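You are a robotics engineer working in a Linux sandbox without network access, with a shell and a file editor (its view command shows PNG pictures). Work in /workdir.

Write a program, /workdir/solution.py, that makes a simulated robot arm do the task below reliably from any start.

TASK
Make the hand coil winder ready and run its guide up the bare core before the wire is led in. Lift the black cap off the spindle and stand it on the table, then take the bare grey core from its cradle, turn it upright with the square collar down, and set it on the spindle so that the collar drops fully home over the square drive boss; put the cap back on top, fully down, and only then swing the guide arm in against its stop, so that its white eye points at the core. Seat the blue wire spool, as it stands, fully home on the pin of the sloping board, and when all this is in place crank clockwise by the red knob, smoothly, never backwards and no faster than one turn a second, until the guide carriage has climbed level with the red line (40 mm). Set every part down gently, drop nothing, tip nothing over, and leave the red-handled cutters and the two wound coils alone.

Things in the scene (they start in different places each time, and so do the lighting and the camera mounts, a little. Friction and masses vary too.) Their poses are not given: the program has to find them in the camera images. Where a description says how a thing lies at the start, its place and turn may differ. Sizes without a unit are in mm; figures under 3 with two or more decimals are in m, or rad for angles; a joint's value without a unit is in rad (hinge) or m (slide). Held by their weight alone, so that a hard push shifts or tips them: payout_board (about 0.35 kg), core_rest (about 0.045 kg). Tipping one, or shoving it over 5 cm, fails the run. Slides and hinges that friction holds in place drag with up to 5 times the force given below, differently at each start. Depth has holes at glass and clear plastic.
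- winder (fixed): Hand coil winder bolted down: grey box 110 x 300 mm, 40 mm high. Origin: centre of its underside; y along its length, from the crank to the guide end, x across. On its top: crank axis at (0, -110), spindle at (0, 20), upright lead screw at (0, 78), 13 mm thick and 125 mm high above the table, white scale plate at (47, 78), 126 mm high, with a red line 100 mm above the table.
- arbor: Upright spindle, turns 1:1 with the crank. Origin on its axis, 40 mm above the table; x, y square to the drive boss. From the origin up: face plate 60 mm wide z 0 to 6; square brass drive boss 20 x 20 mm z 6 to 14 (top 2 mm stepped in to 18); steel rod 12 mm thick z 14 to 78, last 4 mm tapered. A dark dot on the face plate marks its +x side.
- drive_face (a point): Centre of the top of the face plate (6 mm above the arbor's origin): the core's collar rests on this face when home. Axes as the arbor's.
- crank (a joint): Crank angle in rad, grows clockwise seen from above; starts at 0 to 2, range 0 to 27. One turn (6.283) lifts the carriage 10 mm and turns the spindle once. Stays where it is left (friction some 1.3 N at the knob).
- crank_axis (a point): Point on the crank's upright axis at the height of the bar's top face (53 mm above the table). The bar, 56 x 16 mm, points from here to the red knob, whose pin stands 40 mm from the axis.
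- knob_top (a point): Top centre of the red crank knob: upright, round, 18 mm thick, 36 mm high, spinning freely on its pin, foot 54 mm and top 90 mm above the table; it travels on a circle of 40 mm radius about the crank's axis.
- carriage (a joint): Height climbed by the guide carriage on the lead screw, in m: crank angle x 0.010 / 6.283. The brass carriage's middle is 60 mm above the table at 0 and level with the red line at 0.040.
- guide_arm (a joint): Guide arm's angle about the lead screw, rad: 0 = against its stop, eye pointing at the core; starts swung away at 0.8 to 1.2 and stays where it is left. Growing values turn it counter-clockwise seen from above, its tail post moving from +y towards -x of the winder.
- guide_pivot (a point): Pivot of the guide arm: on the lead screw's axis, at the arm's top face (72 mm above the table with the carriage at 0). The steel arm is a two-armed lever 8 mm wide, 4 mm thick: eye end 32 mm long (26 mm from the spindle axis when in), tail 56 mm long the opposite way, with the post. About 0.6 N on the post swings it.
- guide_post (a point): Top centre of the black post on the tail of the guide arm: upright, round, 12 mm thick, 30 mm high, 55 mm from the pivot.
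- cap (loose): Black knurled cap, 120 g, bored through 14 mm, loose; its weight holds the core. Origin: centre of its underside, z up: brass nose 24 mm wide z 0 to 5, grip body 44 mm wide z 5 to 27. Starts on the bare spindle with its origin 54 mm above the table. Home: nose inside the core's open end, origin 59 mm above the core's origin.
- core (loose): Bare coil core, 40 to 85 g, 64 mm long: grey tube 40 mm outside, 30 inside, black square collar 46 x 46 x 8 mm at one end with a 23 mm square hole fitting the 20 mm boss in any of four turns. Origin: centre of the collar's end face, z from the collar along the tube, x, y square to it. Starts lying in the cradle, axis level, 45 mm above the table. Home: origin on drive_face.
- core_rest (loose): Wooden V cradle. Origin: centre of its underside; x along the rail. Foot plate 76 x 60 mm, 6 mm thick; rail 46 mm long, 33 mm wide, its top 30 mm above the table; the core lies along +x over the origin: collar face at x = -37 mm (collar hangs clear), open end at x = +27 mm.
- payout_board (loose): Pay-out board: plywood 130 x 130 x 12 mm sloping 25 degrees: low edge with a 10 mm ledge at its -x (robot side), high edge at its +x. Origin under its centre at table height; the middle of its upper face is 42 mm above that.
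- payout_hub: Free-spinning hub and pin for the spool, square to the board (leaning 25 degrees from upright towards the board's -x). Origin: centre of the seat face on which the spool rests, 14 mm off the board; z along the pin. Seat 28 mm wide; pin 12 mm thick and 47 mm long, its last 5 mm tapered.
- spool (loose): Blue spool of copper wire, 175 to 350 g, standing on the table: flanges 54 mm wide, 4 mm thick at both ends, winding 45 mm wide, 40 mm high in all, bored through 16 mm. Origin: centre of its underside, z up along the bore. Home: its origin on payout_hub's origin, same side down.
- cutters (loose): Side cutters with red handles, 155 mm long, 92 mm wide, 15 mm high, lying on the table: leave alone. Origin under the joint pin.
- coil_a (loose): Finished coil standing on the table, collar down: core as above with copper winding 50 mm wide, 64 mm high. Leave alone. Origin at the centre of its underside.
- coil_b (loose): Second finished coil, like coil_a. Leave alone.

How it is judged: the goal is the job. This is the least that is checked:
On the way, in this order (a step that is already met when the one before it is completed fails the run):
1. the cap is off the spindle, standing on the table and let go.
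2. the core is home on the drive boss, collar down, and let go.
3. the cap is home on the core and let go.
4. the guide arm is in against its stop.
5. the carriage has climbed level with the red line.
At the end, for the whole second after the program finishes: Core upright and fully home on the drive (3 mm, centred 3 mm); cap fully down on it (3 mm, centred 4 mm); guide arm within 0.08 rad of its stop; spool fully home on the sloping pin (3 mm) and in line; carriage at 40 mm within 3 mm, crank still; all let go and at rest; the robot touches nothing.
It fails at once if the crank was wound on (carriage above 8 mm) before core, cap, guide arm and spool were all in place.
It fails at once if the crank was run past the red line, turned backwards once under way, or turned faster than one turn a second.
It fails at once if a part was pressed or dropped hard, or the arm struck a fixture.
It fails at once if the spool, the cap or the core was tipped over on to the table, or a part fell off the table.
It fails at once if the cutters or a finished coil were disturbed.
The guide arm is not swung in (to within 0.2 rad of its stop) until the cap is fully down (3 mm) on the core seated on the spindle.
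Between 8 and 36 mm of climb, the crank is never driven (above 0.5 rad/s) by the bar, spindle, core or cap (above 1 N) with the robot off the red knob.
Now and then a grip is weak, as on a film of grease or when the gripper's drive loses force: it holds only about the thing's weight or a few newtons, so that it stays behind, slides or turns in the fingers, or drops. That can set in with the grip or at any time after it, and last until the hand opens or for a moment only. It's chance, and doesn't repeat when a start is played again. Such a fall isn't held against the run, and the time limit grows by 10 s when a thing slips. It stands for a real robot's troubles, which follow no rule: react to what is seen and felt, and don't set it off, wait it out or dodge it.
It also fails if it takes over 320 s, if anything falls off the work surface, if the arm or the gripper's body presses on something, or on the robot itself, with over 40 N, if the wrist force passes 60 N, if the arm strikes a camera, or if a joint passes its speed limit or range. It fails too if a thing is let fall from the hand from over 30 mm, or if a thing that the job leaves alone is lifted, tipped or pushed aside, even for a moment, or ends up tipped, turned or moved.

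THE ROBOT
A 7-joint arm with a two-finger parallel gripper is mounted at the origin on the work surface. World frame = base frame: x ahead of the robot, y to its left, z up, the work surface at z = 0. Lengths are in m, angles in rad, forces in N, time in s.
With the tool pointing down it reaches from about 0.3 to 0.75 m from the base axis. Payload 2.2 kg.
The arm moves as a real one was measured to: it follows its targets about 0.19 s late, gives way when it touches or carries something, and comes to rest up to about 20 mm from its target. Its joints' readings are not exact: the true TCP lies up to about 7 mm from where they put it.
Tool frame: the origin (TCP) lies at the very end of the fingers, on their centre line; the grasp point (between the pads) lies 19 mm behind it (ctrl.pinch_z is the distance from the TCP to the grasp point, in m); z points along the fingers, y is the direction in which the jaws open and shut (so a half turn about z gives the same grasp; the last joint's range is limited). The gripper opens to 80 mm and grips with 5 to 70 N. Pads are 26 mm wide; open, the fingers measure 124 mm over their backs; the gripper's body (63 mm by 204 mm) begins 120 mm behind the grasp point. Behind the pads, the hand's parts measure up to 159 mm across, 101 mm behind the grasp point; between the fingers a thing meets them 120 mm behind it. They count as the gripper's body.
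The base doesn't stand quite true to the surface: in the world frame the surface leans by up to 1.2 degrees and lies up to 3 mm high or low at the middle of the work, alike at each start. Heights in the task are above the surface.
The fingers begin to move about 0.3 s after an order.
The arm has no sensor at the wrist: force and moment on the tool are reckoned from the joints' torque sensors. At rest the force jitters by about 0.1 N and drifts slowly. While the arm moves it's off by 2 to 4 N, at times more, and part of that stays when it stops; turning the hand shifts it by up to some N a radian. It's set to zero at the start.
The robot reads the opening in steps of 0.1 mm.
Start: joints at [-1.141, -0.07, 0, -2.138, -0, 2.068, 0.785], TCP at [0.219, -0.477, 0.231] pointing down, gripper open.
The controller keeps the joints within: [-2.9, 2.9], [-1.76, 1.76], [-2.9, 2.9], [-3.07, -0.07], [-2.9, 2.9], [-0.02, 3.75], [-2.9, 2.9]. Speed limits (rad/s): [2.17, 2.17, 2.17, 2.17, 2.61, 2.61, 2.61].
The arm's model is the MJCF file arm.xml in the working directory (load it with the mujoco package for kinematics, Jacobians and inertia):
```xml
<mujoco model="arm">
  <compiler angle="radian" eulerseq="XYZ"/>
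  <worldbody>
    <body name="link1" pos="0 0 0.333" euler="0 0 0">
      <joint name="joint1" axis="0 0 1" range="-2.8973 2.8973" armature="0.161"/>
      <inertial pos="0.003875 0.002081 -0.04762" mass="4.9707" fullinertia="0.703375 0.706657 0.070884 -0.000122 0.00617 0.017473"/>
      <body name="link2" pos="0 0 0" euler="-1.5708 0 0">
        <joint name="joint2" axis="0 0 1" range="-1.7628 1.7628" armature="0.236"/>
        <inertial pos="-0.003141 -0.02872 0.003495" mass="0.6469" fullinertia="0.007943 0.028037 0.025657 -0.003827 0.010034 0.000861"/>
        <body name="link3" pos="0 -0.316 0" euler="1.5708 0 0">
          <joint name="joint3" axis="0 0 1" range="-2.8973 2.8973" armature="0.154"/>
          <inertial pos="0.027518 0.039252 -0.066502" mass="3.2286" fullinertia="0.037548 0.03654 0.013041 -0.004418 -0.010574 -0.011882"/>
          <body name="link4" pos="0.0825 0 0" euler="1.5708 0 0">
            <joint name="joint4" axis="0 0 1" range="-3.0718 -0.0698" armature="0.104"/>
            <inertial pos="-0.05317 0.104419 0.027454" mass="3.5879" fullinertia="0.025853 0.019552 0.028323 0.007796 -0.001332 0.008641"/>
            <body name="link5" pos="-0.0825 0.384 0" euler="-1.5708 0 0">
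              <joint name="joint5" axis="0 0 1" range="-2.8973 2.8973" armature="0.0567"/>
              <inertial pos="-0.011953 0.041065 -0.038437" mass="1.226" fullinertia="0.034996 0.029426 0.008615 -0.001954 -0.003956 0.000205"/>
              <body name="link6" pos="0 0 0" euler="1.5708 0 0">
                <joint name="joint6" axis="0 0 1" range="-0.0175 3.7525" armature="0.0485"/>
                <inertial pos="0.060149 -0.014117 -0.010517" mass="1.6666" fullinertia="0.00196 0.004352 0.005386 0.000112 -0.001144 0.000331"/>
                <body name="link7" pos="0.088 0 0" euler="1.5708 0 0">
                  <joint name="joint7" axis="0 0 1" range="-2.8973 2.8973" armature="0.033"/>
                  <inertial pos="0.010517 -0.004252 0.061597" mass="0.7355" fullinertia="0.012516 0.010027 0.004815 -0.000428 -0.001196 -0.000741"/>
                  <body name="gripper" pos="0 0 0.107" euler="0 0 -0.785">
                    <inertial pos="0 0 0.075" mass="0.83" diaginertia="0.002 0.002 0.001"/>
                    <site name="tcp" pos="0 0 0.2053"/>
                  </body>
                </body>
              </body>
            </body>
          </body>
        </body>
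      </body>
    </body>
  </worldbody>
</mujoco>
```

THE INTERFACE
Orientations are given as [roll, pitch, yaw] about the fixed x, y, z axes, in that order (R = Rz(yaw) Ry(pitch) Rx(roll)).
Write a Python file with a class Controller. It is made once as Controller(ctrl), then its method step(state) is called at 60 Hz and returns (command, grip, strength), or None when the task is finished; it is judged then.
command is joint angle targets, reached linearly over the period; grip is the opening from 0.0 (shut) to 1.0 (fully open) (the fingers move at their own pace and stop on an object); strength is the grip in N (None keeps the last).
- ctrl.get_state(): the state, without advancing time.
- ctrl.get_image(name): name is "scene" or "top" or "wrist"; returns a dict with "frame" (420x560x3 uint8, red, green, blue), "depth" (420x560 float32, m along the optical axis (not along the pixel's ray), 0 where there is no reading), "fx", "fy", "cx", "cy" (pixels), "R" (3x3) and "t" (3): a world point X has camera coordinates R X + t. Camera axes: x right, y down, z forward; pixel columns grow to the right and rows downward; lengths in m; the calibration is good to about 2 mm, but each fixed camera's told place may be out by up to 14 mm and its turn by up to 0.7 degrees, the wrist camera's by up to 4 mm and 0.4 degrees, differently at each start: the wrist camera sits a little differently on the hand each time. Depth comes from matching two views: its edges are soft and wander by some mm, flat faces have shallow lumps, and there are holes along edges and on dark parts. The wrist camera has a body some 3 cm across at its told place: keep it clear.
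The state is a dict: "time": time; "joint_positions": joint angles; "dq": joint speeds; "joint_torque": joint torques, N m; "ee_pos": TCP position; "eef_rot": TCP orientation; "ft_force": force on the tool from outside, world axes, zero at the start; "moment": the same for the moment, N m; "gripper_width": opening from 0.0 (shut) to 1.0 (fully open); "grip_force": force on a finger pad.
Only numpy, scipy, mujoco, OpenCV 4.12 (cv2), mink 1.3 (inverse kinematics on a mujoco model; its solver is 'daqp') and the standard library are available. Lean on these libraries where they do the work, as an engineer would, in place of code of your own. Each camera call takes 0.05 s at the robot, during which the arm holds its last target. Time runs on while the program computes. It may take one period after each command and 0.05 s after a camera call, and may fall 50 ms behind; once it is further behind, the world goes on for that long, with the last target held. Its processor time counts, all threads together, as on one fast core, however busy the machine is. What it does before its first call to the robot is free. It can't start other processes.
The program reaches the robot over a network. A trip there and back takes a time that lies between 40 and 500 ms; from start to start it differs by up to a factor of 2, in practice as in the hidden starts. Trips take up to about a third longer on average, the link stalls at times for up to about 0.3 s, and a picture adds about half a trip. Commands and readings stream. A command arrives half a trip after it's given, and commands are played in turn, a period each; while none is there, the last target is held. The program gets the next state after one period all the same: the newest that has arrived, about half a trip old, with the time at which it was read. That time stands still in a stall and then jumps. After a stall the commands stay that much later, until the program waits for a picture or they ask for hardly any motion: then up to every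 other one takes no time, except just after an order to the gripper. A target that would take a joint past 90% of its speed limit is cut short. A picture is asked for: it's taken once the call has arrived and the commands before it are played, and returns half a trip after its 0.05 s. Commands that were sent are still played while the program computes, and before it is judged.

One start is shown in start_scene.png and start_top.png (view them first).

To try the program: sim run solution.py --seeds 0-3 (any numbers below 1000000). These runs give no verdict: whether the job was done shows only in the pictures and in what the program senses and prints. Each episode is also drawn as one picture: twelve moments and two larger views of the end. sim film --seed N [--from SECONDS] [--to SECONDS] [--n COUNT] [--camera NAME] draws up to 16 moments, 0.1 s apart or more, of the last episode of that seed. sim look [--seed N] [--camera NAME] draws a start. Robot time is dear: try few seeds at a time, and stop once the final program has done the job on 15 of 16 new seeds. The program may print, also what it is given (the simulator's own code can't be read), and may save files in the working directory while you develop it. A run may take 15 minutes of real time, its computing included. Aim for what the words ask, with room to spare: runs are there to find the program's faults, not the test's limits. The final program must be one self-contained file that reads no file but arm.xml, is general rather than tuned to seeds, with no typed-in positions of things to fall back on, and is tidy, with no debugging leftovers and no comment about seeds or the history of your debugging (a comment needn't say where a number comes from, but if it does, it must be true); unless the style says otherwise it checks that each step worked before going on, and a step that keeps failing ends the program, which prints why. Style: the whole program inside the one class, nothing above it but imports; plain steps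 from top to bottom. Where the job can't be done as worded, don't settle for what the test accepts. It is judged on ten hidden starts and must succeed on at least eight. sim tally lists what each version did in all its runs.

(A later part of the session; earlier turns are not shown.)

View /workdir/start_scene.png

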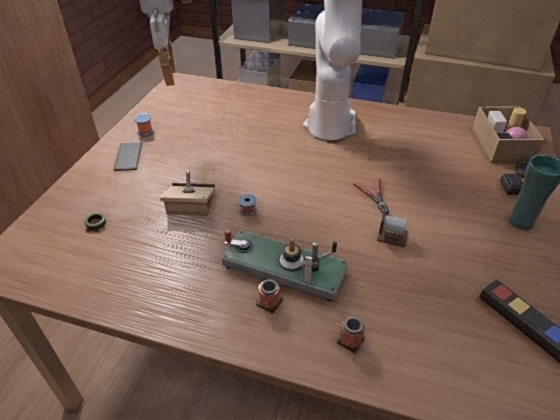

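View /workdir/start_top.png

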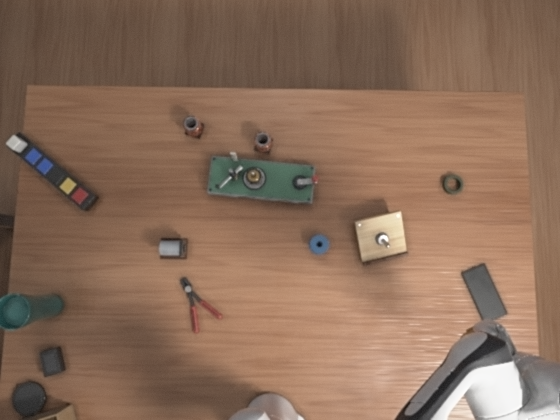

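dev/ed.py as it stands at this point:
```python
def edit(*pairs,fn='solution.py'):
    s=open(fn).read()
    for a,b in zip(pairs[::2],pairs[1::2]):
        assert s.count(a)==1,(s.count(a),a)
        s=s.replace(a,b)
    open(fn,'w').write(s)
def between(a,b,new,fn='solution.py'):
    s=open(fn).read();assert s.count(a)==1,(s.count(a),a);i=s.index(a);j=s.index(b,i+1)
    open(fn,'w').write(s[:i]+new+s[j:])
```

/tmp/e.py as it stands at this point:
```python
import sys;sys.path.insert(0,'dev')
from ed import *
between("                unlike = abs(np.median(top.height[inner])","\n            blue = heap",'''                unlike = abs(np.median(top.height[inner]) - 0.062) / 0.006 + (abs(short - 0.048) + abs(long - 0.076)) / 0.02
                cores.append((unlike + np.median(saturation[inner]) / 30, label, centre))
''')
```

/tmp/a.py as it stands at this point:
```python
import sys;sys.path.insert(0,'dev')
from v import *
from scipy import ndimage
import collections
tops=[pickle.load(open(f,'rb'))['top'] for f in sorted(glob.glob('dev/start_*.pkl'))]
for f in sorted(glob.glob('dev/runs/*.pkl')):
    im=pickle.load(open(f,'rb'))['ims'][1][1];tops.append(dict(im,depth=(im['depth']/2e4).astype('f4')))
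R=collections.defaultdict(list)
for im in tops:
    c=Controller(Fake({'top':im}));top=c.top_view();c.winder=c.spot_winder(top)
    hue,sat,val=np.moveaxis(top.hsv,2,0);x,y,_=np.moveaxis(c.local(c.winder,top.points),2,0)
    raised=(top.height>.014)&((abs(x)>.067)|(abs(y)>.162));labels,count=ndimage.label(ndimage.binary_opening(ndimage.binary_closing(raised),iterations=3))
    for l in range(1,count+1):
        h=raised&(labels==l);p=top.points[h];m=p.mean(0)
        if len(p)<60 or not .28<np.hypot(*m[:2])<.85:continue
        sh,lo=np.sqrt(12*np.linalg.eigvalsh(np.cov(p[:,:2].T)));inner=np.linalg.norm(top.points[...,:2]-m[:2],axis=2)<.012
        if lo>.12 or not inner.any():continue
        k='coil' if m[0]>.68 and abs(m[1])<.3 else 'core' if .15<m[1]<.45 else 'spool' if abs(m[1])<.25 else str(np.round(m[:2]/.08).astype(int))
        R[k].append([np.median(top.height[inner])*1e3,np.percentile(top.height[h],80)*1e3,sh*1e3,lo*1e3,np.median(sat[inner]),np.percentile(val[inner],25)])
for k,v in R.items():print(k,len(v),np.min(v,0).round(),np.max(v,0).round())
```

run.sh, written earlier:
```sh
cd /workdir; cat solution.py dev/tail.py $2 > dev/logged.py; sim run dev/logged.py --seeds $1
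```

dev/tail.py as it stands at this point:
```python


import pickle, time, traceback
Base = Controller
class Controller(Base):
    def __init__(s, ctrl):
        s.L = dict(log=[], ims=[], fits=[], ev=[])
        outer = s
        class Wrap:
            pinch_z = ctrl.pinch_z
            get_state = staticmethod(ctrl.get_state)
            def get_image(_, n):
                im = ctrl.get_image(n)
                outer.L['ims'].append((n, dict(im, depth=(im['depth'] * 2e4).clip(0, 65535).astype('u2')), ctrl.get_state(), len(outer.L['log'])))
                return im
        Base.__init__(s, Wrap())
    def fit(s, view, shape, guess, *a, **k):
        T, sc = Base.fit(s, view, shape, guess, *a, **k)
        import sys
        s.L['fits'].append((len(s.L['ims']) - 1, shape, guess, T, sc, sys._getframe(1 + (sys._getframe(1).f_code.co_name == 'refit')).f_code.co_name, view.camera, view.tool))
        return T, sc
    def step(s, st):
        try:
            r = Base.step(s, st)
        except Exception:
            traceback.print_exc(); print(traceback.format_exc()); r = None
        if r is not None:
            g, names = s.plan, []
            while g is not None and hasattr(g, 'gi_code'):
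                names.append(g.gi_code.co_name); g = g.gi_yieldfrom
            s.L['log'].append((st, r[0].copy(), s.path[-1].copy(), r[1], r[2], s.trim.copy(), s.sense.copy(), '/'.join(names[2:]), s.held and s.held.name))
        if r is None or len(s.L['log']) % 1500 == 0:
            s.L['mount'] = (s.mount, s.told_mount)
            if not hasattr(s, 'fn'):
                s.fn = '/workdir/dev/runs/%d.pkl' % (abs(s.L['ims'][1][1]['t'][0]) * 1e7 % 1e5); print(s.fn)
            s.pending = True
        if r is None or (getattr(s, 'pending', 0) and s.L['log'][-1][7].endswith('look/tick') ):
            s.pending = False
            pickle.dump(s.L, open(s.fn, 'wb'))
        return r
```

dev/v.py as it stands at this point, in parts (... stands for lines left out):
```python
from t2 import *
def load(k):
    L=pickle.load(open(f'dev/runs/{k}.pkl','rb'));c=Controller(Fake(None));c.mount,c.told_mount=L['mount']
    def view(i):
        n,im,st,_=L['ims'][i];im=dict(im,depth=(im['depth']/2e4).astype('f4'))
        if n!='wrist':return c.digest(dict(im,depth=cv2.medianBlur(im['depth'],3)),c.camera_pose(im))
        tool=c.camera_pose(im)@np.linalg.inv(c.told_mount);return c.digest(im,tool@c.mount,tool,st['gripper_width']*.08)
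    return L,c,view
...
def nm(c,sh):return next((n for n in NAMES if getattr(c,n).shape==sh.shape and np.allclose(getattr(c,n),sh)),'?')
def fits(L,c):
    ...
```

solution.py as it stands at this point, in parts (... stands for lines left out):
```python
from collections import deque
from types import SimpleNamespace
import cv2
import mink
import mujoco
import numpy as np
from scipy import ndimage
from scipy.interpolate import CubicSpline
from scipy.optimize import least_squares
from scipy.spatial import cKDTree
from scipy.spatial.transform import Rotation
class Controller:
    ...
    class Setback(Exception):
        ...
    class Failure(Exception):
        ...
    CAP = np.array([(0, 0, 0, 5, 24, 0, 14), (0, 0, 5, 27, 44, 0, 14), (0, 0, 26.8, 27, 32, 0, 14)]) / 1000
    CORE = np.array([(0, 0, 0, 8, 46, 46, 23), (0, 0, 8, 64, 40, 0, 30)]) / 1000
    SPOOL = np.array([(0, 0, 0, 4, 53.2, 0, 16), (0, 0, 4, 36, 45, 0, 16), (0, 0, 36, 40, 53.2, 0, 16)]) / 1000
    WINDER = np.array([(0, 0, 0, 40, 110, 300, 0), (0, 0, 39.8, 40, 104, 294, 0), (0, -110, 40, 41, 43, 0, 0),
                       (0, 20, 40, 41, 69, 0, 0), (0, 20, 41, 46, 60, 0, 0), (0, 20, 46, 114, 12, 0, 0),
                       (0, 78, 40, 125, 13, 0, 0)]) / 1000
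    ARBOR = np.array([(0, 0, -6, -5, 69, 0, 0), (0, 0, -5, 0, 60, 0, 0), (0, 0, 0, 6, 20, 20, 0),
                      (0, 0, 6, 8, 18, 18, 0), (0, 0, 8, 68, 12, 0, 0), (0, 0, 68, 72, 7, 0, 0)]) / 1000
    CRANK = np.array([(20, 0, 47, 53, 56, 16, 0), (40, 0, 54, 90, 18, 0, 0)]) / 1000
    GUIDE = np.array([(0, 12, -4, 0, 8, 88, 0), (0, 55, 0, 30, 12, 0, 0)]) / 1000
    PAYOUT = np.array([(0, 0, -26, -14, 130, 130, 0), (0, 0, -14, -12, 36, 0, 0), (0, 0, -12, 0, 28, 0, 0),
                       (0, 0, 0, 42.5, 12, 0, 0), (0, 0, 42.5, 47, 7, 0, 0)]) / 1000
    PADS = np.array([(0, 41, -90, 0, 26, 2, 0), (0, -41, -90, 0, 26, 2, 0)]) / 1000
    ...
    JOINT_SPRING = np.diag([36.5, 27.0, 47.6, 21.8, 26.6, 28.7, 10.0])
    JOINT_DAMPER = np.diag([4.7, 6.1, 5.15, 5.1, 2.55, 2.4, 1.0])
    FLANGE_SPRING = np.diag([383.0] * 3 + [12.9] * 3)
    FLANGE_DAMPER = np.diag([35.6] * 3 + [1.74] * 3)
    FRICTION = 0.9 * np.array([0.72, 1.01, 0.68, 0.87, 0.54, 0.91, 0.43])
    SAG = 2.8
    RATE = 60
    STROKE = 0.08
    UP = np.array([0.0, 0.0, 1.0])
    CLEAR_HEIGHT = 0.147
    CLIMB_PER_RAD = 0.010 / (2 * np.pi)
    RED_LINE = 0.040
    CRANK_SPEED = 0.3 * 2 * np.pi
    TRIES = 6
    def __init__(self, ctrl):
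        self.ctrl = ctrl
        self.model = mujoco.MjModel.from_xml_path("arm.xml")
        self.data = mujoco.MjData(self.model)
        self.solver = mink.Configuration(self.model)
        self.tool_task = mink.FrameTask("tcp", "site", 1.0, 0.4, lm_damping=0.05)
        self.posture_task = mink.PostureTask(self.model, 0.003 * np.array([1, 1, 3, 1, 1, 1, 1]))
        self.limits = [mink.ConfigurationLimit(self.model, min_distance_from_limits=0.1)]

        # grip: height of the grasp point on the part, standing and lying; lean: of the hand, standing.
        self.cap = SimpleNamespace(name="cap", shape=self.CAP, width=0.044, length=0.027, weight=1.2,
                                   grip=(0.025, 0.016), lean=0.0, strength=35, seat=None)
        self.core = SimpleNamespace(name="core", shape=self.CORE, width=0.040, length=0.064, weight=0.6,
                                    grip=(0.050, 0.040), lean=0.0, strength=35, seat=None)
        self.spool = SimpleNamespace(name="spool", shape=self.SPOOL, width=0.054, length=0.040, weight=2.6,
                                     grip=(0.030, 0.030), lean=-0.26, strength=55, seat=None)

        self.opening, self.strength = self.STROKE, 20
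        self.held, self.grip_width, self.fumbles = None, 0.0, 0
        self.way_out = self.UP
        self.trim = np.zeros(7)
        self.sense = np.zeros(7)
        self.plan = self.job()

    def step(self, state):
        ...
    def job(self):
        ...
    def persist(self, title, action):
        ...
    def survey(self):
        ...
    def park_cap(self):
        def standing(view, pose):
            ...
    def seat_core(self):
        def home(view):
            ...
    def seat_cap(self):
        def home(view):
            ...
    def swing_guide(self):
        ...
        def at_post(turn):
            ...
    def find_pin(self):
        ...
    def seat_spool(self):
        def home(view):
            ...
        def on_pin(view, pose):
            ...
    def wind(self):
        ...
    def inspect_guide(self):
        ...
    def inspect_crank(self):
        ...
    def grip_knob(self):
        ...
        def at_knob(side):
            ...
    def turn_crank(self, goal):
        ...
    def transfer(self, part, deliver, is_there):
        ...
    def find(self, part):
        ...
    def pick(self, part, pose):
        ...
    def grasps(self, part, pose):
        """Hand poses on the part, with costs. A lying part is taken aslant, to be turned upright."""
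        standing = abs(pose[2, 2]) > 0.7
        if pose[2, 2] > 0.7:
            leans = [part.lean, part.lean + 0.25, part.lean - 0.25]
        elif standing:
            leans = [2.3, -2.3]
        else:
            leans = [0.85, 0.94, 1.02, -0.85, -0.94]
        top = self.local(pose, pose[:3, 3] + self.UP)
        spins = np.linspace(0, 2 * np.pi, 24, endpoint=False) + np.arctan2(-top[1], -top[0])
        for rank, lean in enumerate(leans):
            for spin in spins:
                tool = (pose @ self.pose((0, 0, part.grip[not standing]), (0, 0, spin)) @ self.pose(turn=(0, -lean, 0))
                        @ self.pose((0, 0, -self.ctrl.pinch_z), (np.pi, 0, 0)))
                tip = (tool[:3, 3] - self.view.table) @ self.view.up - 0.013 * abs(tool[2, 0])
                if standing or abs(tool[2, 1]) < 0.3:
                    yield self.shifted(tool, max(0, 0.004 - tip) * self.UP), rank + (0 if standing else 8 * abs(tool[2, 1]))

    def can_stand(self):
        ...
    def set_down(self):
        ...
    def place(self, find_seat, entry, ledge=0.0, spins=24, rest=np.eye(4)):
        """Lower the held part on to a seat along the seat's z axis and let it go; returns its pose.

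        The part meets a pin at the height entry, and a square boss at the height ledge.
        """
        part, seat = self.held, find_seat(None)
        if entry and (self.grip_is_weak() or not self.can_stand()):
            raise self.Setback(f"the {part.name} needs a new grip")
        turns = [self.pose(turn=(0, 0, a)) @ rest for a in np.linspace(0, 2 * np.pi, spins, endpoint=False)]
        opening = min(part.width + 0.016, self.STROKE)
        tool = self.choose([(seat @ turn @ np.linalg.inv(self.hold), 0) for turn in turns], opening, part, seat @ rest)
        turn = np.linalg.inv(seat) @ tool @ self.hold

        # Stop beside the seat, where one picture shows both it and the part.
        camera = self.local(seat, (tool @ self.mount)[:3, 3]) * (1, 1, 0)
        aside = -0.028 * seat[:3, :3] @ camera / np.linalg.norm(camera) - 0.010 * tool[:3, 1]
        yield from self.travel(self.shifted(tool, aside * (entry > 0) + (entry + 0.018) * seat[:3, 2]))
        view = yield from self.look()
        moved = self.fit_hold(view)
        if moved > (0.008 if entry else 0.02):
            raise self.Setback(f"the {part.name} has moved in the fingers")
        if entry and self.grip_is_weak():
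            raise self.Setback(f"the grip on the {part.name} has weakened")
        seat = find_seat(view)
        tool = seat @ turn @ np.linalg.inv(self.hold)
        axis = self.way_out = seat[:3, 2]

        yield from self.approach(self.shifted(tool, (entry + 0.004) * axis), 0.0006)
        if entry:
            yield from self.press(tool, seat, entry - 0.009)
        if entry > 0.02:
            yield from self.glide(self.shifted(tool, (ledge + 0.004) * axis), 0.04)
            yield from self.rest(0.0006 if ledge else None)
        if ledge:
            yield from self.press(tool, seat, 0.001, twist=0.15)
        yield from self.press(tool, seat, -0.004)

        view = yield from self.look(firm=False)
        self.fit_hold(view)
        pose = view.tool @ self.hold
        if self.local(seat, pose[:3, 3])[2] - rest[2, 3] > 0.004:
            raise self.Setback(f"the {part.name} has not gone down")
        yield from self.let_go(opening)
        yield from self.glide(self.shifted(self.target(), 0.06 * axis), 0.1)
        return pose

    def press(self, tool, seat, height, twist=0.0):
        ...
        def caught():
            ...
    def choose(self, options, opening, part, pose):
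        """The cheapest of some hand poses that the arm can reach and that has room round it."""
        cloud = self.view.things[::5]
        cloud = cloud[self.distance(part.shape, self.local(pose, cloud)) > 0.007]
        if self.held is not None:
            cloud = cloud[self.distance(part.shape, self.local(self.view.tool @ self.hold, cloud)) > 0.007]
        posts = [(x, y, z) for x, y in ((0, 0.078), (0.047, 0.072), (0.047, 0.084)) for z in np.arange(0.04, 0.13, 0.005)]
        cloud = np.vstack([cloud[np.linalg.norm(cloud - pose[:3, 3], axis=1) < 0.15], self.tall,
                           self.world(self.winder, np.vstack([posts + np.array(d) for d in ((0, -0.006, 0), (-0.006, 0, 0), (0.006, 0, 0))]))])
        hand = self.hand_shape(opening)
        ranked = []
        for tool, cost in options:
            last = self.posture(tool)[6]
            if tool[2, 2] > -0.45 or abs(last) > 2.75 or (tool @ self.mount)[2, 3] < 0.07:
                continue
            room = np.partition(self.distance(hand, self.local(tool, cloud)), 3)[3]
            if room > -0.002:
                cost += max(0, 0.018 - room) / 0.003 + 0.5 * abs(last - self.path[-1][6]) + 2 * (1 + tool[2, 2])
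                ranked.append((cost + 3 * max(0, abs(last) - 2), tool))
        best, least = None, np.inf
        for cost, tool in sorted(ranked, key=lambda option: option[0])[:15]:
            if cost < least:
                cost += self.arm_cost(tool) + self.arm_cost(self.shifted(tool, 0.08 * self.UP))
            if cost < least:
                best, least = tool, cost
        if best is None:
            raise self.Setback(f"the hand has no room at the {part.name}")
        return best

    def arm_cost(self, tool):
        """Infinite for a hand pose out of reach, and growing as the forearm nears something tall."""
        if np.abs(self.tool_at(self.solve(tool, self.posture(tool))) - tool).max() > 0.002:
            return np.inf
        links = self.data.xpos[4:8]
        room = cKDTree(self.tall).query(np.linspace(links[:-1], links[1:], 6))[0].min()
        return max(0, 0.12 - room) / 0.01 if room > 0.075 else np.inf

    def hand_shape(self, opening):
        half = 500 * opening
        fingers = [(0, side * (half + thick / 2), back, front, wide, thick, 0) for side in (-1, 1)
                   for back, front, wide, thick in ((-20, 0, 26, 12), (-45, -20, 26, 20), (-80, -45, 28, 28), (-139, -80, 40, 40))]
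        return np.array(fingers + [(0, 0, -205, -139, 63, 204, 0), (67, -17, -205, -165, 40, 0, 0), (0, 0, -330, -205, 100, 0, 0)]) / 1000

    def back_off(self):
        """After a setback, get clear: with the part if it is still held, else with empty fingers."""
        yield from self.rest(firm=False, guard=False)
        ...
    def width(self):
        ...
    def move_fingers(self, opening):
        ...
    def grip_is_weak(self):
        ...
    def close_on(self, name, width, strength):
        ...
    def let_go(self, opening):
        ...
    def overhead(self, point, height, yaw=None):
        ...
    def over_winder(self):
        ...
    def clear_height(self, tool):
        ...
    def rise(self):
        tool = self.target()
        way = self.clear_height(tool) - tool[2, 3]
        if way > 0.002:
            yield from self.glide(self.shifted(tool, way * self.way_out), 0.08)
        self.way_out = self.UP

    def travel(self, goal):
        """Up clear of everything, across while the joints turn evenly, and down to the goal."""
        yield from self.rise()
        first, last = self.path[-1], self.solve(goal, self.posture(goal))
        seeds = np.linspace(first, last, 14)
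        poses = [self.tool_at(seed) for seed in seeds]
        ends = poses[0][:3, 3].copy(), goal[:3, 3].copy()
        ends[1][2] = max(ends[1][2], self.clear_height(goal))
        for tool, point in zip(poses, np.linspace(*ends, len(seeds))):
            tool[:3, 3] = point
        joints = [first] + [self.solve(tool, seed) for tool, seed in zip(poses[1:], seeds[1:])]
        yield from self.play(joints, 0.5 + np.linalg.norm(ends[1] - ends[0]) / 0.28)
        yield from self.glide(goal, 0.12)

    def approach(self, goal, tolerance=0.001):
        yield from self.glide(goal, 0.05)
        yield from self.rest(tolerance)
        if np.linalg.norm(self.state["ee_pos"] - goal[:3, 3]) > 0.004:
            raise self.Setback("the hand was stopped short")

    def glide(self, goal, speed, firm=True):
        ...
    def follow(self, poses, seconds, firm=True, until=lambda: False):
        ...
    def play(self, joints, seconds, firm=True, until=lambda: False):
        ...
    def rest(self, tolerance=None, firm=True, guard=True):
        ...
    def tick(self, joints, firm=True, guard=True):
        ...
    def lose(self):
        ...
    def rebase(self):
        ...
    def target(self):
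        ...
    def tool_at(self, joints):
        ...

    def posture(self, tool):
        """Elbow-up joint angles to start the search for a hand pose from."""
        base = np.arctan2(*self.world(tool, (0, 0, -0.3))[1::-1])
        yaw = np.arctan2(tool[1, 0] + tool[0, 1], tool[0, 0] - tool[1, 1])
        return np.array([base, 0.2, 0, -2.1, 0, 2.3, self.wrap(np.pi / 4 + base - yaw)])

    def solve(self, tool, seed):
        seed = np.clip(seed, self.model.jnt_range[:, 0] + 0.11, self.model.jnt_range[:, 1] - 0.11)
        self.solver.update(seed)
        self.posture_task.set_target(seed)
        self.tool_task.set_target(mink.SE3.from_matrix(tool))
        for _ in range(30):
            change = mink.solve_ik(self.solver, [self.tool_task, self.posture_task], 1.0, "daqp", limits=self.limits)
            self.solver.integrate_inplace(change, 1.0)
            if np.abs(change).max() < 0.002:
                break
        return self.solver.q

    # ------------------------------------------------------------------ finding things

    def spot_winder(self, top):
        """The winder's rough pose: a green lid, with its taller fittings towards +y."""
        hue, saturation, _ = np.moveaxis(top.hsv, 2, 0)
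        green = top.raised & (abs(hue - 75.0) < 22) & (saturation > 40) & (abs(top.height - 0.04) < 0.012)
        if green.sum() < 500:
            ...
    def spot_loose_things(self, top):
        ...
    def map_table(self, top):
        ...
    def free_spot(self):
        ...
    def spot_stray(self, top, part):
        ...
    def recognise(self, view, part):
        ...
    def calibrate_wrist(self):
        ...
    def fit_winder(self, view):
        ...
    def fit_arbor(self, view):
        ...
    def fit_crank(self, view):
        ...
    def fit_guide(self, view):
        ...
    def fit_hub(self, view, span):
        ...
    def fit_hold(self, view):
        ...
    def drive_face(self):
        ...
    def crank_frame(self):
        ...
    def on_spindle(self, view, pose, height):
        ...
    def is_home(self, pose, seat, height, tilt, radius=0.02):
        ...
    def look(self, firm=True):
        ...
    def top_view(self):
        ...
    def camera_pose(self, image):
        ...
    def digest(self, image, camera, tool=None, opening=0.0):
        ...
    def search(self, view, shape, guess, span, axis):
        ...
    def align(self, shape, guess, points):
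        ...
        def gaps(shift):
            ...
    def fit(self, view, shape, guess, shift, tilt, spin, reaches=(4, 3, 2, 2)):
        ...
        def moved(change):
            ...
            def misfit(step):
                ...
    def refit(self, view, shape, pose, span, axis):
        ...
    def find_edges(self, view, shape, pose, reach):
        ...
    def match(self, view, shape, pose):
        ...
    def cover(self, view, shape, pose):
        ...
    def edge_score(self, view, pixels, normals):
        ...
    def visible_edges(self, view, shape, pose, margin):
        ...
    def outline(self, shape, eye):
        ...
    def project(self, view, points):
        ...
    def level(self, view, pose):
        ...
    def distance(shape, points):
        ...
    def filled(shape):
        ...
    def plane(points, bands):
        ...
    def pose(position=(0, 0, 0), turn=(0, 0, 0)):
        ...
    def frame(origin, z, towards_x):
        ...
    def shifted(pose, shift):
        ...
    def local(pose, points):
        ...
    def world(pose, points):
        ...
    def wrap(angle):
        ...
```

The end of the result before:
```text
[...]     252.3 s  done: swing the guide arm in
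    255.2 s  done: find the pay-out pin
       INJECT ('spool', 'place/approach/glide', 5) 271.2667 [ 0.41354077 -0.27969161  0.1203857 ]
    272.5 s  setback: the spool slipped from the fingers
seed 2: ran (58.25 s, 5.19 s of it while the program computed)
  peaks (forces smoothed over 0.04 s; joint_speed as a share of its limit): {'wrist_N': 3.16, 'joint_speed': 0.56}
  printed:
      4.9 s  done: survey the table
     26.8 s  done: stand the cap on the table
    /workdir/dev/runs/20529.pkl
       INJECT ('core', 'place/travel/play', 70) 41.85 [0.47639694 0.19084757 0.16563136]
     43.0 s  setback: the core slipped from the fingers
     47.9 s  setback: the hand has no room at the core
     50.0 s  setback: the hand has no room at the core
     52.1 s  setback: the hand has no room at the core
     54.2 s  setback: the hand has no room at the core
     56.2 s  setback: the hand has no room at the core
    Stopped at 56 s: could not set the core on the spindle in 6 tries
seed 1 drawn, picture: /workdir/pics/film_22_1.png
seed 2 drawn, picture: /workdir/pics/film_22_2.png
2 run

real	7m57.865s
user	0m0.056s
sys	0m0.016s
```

```bash
cd /workdir; wc -l solution.py; ls -la dev/runs; python dev/v.py 20529 fi 40 50; sim film --seed 1 --from 17 --to 165 --n 16 --camera wrist; sim film --seed 1 --from 270 --to 305 --n 12 --camera wrist
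```

View /workdir/dev/m2.png

```text
1128 solution.py
total 320700
drwxr-xr-x 2 agent agent     4096 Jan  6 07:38 .
drwxr-xr-x 3 agent agent     4096 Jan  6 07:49 ..
-rw-r--r-- 1 agent agent 49323214 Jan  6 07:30 1449.pkl
-rw-r--r-- 1 agent agent 23736415 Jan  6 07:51 20529.pkl
-rw-r--r-- 1 agent agent 48308915 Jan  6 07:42 22960.pkl
-rw-r--r-- 1 agent agent 67108864 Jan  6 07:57 44060.pkl
-rw-r--r-- 1 agent agent 48511772 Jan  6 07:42 51865.pkl
-rw-r--r-- 1 agent agent 48318571 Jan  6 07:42 5904.pkl
-rw-r--r-- 1 agent agent 43067751 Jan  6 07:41 77309.pkl
11  40.6 CORE   fit_hold   sc 0.74 [456.4 213.6 175.5] [-0.504  0.864 -0.01 ] yaw -2.613 ('hand', array([-30.5,   0.2,   7.6]), array([ 0.752, -0.005, -0.659]))
12  45.8 CORE   recognise  sc 0.67 [535.3   4.2  21.3] [-0.995 -0.064 -0.076] yaw -1.509 
13  47.9 CORE   recognise  sc 0.72 [535.6   3.2  21.8] [-0.996 -0.061 -0.07 ] yaw -1.511 
14  50.0 CORE   recognise  sc 0.69 [535.6   3.   22.1] [-0.995 -0.057 -0.076] yaw -1.515 
picture: /workdir/pics/part_2_1.png
picture: /workdir/pics/part_3_1.png
```

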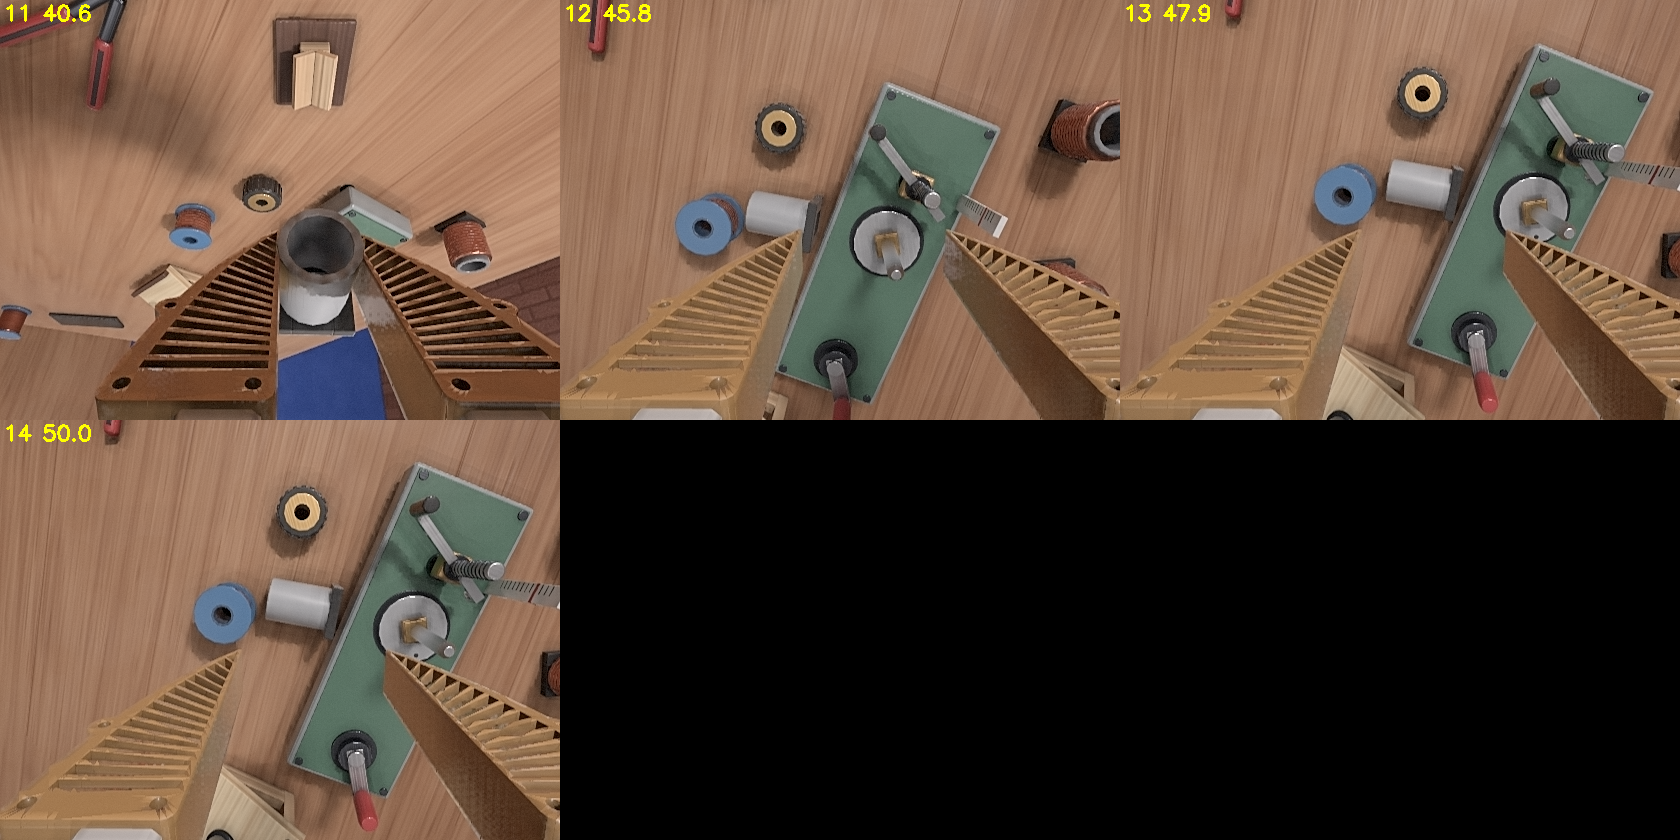

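View /workdir/pics/part_2_1.png

View /workdir/pics/part_3_1.png

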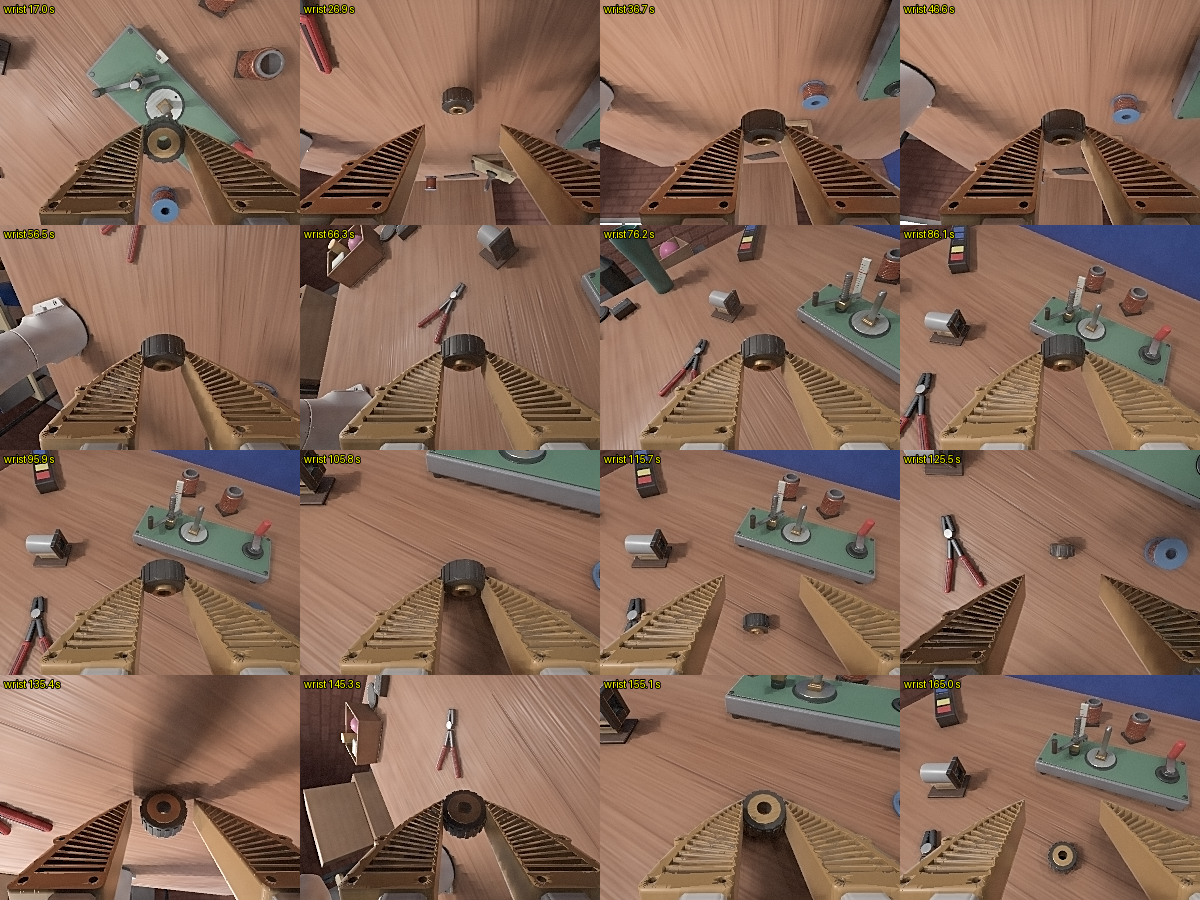

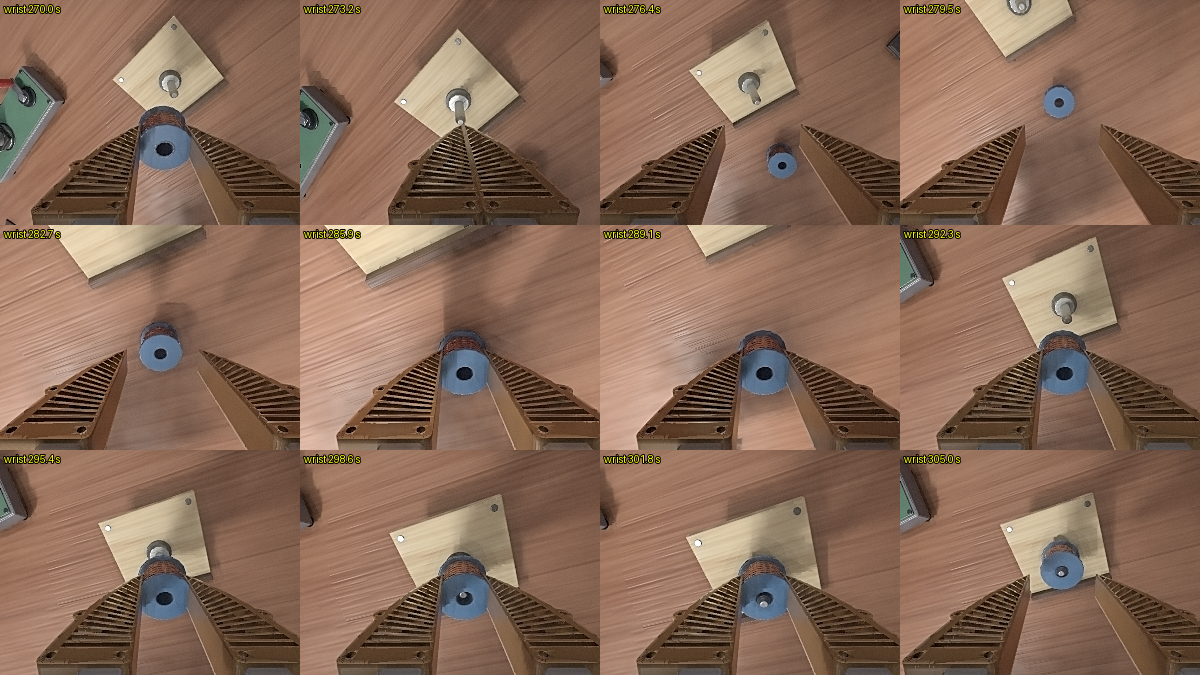

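```bash
cd /workdir; rm dev/runs/44060.pkl; cat > /tmp/e.py <<'E'
import sys;sys.path.insert(0,'dev')
from ed import *
between("    def travel(","    def approach(",'''    def travel(self, goal):
        """Up clear of everything, straight across while the joints turn evenly, and down to the goal."""
        yield from self.rise()
        above = self.shifted(goal, max(0, self.clear_height(goal) - goal[2, 3]) * self.UP)
        seeds = np.linspace(self.path[-1], self.solve(above, self.posture(above)), 14)
        line = np.linspace(self.target()[:3, 3], above[:3, 3], len(seeds))
        joints = [self.solve(self.pose(point), seed, self.tip_task) for point, seed in zip(line, seeds)]
        yield from self.play(joints, 0.5 + np.linalg.norm(line[-1] - line[0]) / 0.28)
        yield from self.glide(goal, 0.12)

''')
between("    def solve(","    # ------------------------------------------------------------------ finding",'''    def solve(self, tool, seed, task=None):
        """Joint angles near a seed that put the hand at a pose."""
        task = task or self.tool_task
        task.set_target(mink.SE3.from_matrix(tool))
        self.solver.update(np.clip(seed, self.model.jnt_range[:, 0] + 0.11, self.model.jnt_range[:, 1] - 0.11))
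        self.posture_task.set_target_from_configuration(self.solver)
        for _ in range(30):
            change = mink.solve_ik(self.solver, [task, self.posture_task], 1.0, "daqp", limits=self.limits)
            self.solver.integrate_inplace(change, 1.0)
            if np.abs(change).max() < 0.002:
                break
        return self.solver.q

''')
edit("        self.posture_task = mink","        self.tip_task = mink.FrameTask(\"tcp\", \"site\", 1.0, 0.0, lm_damping=0.05)\n        self.posture_task = mink",
"""        line = np.linspace(self.target()[:3, 3], above[:3, 3], len(seeds))
        joints = [self.solve(self.pose(point), seed, self.tip_task) for point, seed in zip(line, seeds)]
""","""        line = np.linspace(self.target()[:3, 3], above[:3, 3], len(seeds))
        poses = [self.tool_at(seed) for seed in seeds]
        joints = [self.solve(self.shifted(tool, point - tool[:3, 3]), seed, self.tip_task) for tool, point, seed in zip(poses, line, seeds)]
""",
"cost += self.arm_cost(tool) + self.arm_cost(self.shifted(tool, 0.08 * self.UP))","cost += self.arm_cost(tool)",
"""                ranked.append((cost + 3 * max(0, abs(last) - 2), tool))""","""                outward = tool[:2, 2] @ tool[:2, 3] / np.linalg.norm(tool[:2, 3])
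                ranked.append((cost + 3 * max(0, abs(last) - 2) + 8 * max(0, outward - 0.2), tool))""",
"leans = [0.85, 0.94, 1.02, -0.85, -0.94]","leans = [0.85, 0.94, 1.02, -0.85, -0.94, 1.3, -1.3, 1.57, -1.57]",
"""        \"\"\"Hand poses on the part, with costs. A lying part is taken aslant, to be turned upright.\"\"\"""",
"""        \"\"\"Hand poses on the part, with costs.

        A lying part is taken aslant, so that it can be turned upright. One that is hemmed in or
        upside down is taken as it can be, and laid on free table for a better grip.
        \"\"\"""",
"rank + (0 if standing else 8 * abs(tool[2, 1]))","rank + 5 * (abs(lean) > 1.1) + 8 * abs(tool[2, 1]) * (not standing)",
"""        tool = self.choose([(seat @ turn @ np.linalg.inv(self.hold), 0) for turn in turns], opening, part, seat @ rest)""",
"""        # A part that is laid down should point to the robot's left, where it is easy to pick up.
        options = [(seat @ turn @ np.linalg.inv(self.hold), 4 * (1 - (seat @ turn)[1, 2])) for turn in turns]
        tool = self.choose(options, opening, part, seat @ rest)""",
)
between("    def arm_cost(","    def hand_shape(",'''    def arm_cost(self, tool):
        """Infinite if the arm cannot come straight down to a pose; grows near anything tall."""
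        above = self.shifted(tool, 0.12 * self.UP)
        high = self.solve(above, self.posture(above))
        low = self.solve(tool, high)
        if max(np.abs(self.tool_at(high) - above).max(), np.abs(self.tool_at(low) - tool).max()) > 0.002 or np.abs(low - high).max() > 0.9:
            return np.inf
        links = self.data.xpos[4:8]
        room = cKDTree(self.tall).query(np.linspace(links[:-1], links[1:], 6))[0].min()
        return max(0, 0.12 - room) / 0.005 if room > 0.075 else np.inf

''')
edit("""                outer.L['ims'].append((n, dict(im, depth=(im['depth'] * 2e4).clip(0, 65535).astype('u2')), ctrl.get_state(), len(outer.L['log'])))""",
"""                small = dict(im, depth=(im['depth'] * 2e4).clip(0, 65535).astype('u2'))
                if len(outer.L['ims']) > 1:
                    fn = '/workdir/dev/ims/%d_%d.pkl' % (abs(outer.L['ims'][1][1]['t'][0]) * 1e7 % 1e5, len(outer.L['ims']))
                    pickle.dump(small, open(fn, 'wb')); small = fn
                outer.L['ims'].append((n, small, ctrl.get_state(), len(outer.L['log'])))""",
"if r is None or len(s.L['log']) % 1500 == 0:","if r is None or len(s.L['log']) % 3500 == 0:",fn='dev/tail.py')
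edit("    def view(i):\n","    L['ims']=[(n,pickle.load(open(im,'rb')) if isinstance(im,str) else im,a,b) for n,im,a,b in L['ims']]\n    def view(i):\n",fn='dev/v.py')
E
python /tmp/e.py; mkdir -p dev/ims; cat > /tmp/a.py <<'E'
import sys;sys.path.insert(0,'dev')
from v import *
L,c,view=load(20529);F=list(fits(L,c).values())
top=view(1);c.winder=[f for f in F if nm(c,f[1])=='WINDER'][0][3];c.tall=top.things[(top.things[:,1]>.5)&(top.things[:,2]>.1)]
c.view=view(13);pose=[f for f in F if f[0]==13][0][3];c.state=L['ims'][13][2];c.rebase()
t=time.process_time();tool=c.choose(c.grasps(c.core,pose),.062,c.core,pose);print(tool,time.process_time()-t)
# lying parts in every direction, on free table: what is chosen, and how long the moves take
c.view.things=c.view.things[:5]
def dur(goal):
    secs=[];c.play=lambda j,s,*a,**k:(secs.append(round(max(s,1.3*np.abs(CubicSpline(np.linspace(0,1,len(j)),j)(np.linspace(0,1,50),1)).max()),1)),c.path.append(j[-1]),[])[2]
    list(c.travel(goal));return secs,np.round(c.path[-1],1)
from scipy.interpolate import CubicSpline
for x,y in((.45,.1),(.36,-.2),(.7,-.2)):
  for a in np.arange(0,6.28,.785):
    c.rebase();pose=c.pose((x,y,.022),(0,0,a))@c.pose(turn=(0,np.pi/2,0))
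    try:tool=c.choose(c.grasps(c.core,pose),.062,c.core,pose)
    except c.Setback as e:print(x,y,a,e);continue
    print(x,y,round(a,1),'lean',round(np.arccos(-tool[:3,2]@pose[:3,2]),2),dur(tool@c.pose((0,0,-.07))))
E
python /tmp/a.py
```

```text
[[ 0.9406  0.0614  0.334   0.5021]
 [ 0.0578 -0.9981  0.0205  0.0011]
 [ 0.3347  0.     -0.9423  0.0063]
 [ 0.      0.      0.      1.    ]] 0.22155339799999996
0.45 0.1 0.0 lean 1.02 ([np.float64(2.5), np.float64(1.1)], array([ 0.1,  0.6,  0. , -1.6,  0.1,  1.7,  0.9]))
0.45 0.1 0.8 lean 0.85 ([np.float64(1.9), np.float64(1.2)], array([ 0.4,  0.8, -0. , -1.4, -0.2,  1.5,  0.5]))
0.45 0.1 1.6 lean 0.85 ([np.float64(1.5), np.float64(1.2)], array([ 0.7,  0.4, -0. , -2. , -0.6,  1.9,  0.2]))
0.45 0.1 2.4 lean 0.85 ([np.float64(1.3), np.float64(1.2)], array([ 0.7,  0. ,  0. , -2.7, -1.1,  2.3,  0.1]))
0.45 0.1 3.1 lean 0.85 ([np.float64(2.1), np.float64(2.0)], array([ 0.8, -0.2, -0.3, -3. , -1.9,  2.5, -0.2]))
0.45 0.1 3.9 lean 0.85 ([np.float64(1.8), np.float64(1.2)], array([-0.5, -0.2,  0.4, -2.9,  1.7,  2.5, -1.7]))
0.45 0.1 4.7 lean 0.85 ([np.float64(3.4), np.float64(1.2)], array([-0.3,  0.2,  0. , -2.4,  0.8,  2.1,  1.4]))
0.45 0.1 5.5 lean 1.02 ([np.float64(2.7), np.float64(1.1)], array([-0.2,  0.3,  0. , -2.1,  0.6,  2. ,  1. ]))
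0.36 -0.2 0.0 lean 0.85 ([np.float64(2.0), np.float64(1.2)], array([-0.3,  0.6, -0. , -1.6, -0.2,  1.6,  0.5]))
0.36 -0.2 0.8 lean 0.85 ([np.float64(1.6), np.float64(1.2)], array([-0. ,  0.4, -0. , -2.1, -0.5,  1.9,  0.3]))
0.36 -0.2 1.6 lean 0.85 ([np.float64(1.2), np.float64(1.2)], array([ 0.1, -0. ,  0. , -2.7, -1. ,  2.3,  0.2]))
0.36 -0.2 2.4 lean 0.85 ([np.float64(16.4), np.float64(1.2)], array([-1.1, -0.5,  1.1, -3. , -2.8,  3.1,  1.2]))
0.36 -0.2 3.1 lean 0.85 ([np.float64(1.9), np.float64(1.2)], array([-1.5, -0.2,  0.5, -2.9,  1.4,  2.3, -1.4]))
0.36 -0.2 3.9 lean 0.85 ([np.float64(3.4), np.float64(1.2)], array([-1.1,  0.1, -0. , -2.6,  0.9,  2.2,  1.4]))
0.36 -0.2 4.7 lean 0.85 ([np.float64(3.0), np.float64(1.2)], array([-0.9,  0.4,  0. , -2. ,  0.4,  1.8,  1.2]))
0.36 -0.2 5.5 lean 0.85 ([np.float64(2.6), np.float64(1.2)], array([-0.6,  0.7,  0. , -1.5,  0.1,  1.5,  0.9]))
0.7 -0.2 0.0 the hand has no room at the core
0.7 -0.2 0.8 lean 1.02 ([np.float64(1.8), np.float64(3.4)], array([ 0.1,  1.2, -0.1, -0.6, -0.5,  1.5,  0.1]))
0.7 -0.2 1.6 lean 0.85 ([np.float64(1.3), np.float64(1.1)], array([ 0.1,  0.7, -0.1, -1.5, -0.8,  2. , -0.3]))
0.7 -0.2 2.4 lean 0.85 ([np.float64(1.7), np.float64(1.1)], array([-0.1,  0.4, -0. , -2.2, -1.6,  2.8, -0.3]))
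0.7 -0.2 3.1 lean 0.94 ([np.float64(2.3), np.float64(1.1)], array([-1.1,  0.5,  0.7, -2.4, -0.1,  3.3, -2.8]))
0.7 -0.2 3.9 lean 0.85 ([np.float64(1.5), np.float64(1.1)], array([-0.7,  0.6,  0.1, -1.8,  0.9,  2.3, -1.3]))
0.7 -0.2 4.7 lean 0.85 ([np.float64(3.4), np.float64(1.1)], array([-0.7,  1.1,  0.1, -0.8,  0.6,  1.6,  1.5]))
0.7 -0.2 5.495 the hand has no room at the core
```

```bash
cd /workdir; cat > /tmp/e.py <<'E'
import sys;sys.path.insert(0,'dev')
from ed import *
between("    def arm_cost(","    def hand_shape(",'''    def arm_cost(self, tool):
        """Infinite if the arm cannot come straight down to a pose with ease; grows near anything tall."""
        above = self.shifted(tool, 0.12 * self.UP)
        high = self.solve(above, self.posture(above))
        low = self.solve(tool, high)
        missed = max(np.abs(self.tool_at(high) - above).max(), np.abs(self.tool_at(low) - tool).max())
        spare = np.abs(np.array([high, low])[..., None] - self.model.jnt_range).min()
        links = self.data.xpos[4:8]
        room = cKDTree(self.tall).query(np.linspace(links[:-1], links[1:], 6))[0].min()
        if missed > 0.002 or spare < 0.2 or np.abs(low - high).max() > 0.9 or room < 0.075:
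            return np.inf
        straight_wrist = max(0, max(high[5], low[5]) - 2.8)
        return max(0, 0.12 - room) / 0.005 + 30 * straight_wrist

''')
edit("option[0])[:15]:","option[0])[:25]:")
E
python /tmp/e.py; python /tmp/a.py | cut -c1-130 | grep -e "2.4 " -e "3.1 " -e "3.9 " -e room; (sh dev/run.sh 2 dev/fault.py; sh dev/run.sh 4-5 dev/fault.py)
```

```text
0.45 0.1 2.4 lean 0.85 ([np.float64(1.3), np.float64(1.2)], array([ 0.7,  0. ,  0. , -2.7, -1.1,  2.3,  0.1]))
0.45 0.1 3.1 lean 1.3 ([np.float64(1.1), np.float64(1.1)], array([ 0.4, -0.2,  0. , -2.8, -0.8,  2.6, -1.3]))
0.45 0.1 3.9 lean 0.85 ([np.float64(1.4), np.float64(1.2)], array([-0.2, -0.1, -0. , -2.8,  1.4,  2.4, -1.4]))
0.36 -0.2 2.4 lean 1.3 ([np.float64(1.3), np.float64(1.1)], array([-0.3, -0.3,  0. , -2.9, -0.7,  2.6, -1.2]))
0.36 -0.2 3.1 lean 1.57 ([np.float64(1.7), np.float64(1.0)], array([-0.6, -0.2, -0. , -2.8,  0. ,  2.6,  0.2]))
0.36 -0.2 3.9 lean 0.85 ([np.float64(3.4), np.float64(1.2)], array([-1.1,  0.1, -0. , -2.6,  0.9,  2.2,  1.4]))
0.7 -0.2 2.4 lean 0.85 ([np.float64(1.7), np.float64(1.1)], array([-0.1,  0.4, -0. , -2.2, -1.6,  2.8, -0.3]))
0.7 -0.2 3.1 lean 0.85 ([np.float64(1.8), np.float64(1.1)], array([-0.4,  0.4,  0. , -2.2,  1.6,  2.7, -1. ]))
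0.7 -0.2 3.9 lean 0.85 ([np.float64(1.5), np.float64(1.1)], array([-0.7,  0.6,  0.1, -1.8,  0.9,  2.3, -1.3]))
seed 2: ran (243.56 s, 8.54 s of it while the program computed)
  peaks (forces smoothed over 0.04 s; joint_speed as a share of its limit): {'wrist_N': 17.49, 'joint_speed': 0.64}
  printed:
      4.4 s  done: survey the table
     26.7 s  done: stand the cap on the table
       INJECT ('core', 'place/travel/play', 70) 41.6417 [0.49418128 0.16665124 0.1663824 ]
     42.8 s  setback: the core slipped from the fingers
    /workdir/dev/runs/20529.pkl
     91.6 s  setback: the core is caught on the way down
    120.0 s  done: set the core on the spindle
    147.1 s  done: put the cap back
    168.5 s  done: swing the guide arm in
    171.0 s  done: find the pay-out pin
    198.9 s  done: seat the spool
       INJECT (None, 'turn_crank', 400) 215.0333 [ 0.61151467 -0.09156867  0.06496867]
    216.7 s  setback: the grip on the knob failed
    241.4 s  done: crank up to the red line
seed 2 drawn, picture: /workdir/pics/film_23_2.png
1 run
seed 4: ran (254.76 s, 8.55 s of it while the program computed)
  peaks (forces smoothed over 0.04 s; joint_speed as a share of its limit): {'wrist_N': 5.14, 'joint_speed': 0.64}
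  printed:
      4.7 s  done: survey the table
     26.1 s  done: stand the cap on the table
       INJECT ('core', 'place/look', 5) 42.625 [0.58302101 0.10973329 0.16862649]
     43.5 s  setback: the core was not recognised in the hand
     43.9 s  setback: the core slipped from the fingers
     50.4 s  setback: the core is nowhere within reach
     62.4 s  setback: the hand has no room at the core
    /workdir/dev/runs/51865.pkl
     75.9 s  setback: the core needs a new grip
    118.3 s  done: set the core on the spindle
    148.1 s  done: put the cap back
    169.2 s  done: swing the guide arm in
    171.9 s  done: find the pay-out pin
       INJECT ('spool', 'place/travel/play', 35) 185.1583 [ 0.42903705 -0.06160702  0.15812831]
    186.4 s  setback: the spool slipped from the fingers
    199.8 s  setback: the spool was not recognised
    213.0 s  setback: the spool was not recognised
    226.4 s  setback: the spool was not recognised
    239.3 s  setback: the spool was not recognised
    252.5 s  setback: the spool was not recognised
    Stopped at 252 s: could not seat the spool in 6 tries
seed 5: ran (104.13 s, 6.65 s of it while the program computed)
  peaks (forces smoothed over 0.04 s; joint_speed as a share of its limit): {'wrist_N': 2.6, 'joint_speed': 0.56}
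  printed:
      4.4 s  done: survey the table
     25.7 s  done: stand the cap on the table
       INJECT ('core', 'pick/look', 5) 39.3333 [0.43275966 0.36938627 0.15939484]
     40.0 s  setback: the core needs a new grip
     40.4 s  setback: the core slipped from the fingers
    /workdir/dev/runs/5904.pkl
     78.1 s  done: set the core on the spindle
       INJECT ('cap', 'seat_cap/transfer/place/look', 5) 92.4583 [0.62135154 0.0191712  0.15094931]
     93.4 s  setback: the cap was not recognised in the hand
     93.8 s  setback: the cap slipped from the fingers
     96.3 s  setback: the hand has no room at the cap
     98.4 s  setback: the hand has no room at the cap
    100.2 s  setback: the hand has no room at the cap
    102.1 s  setback: the hand has no room at the cap
    Stopped at 102 s: could not put the cap back in 6 tries
seed 4 drawn, picture: /workdir/pics/film_25_4.png
seed 5 drawn, picture: /workdir/pics/film_25_5.png
2 run
```

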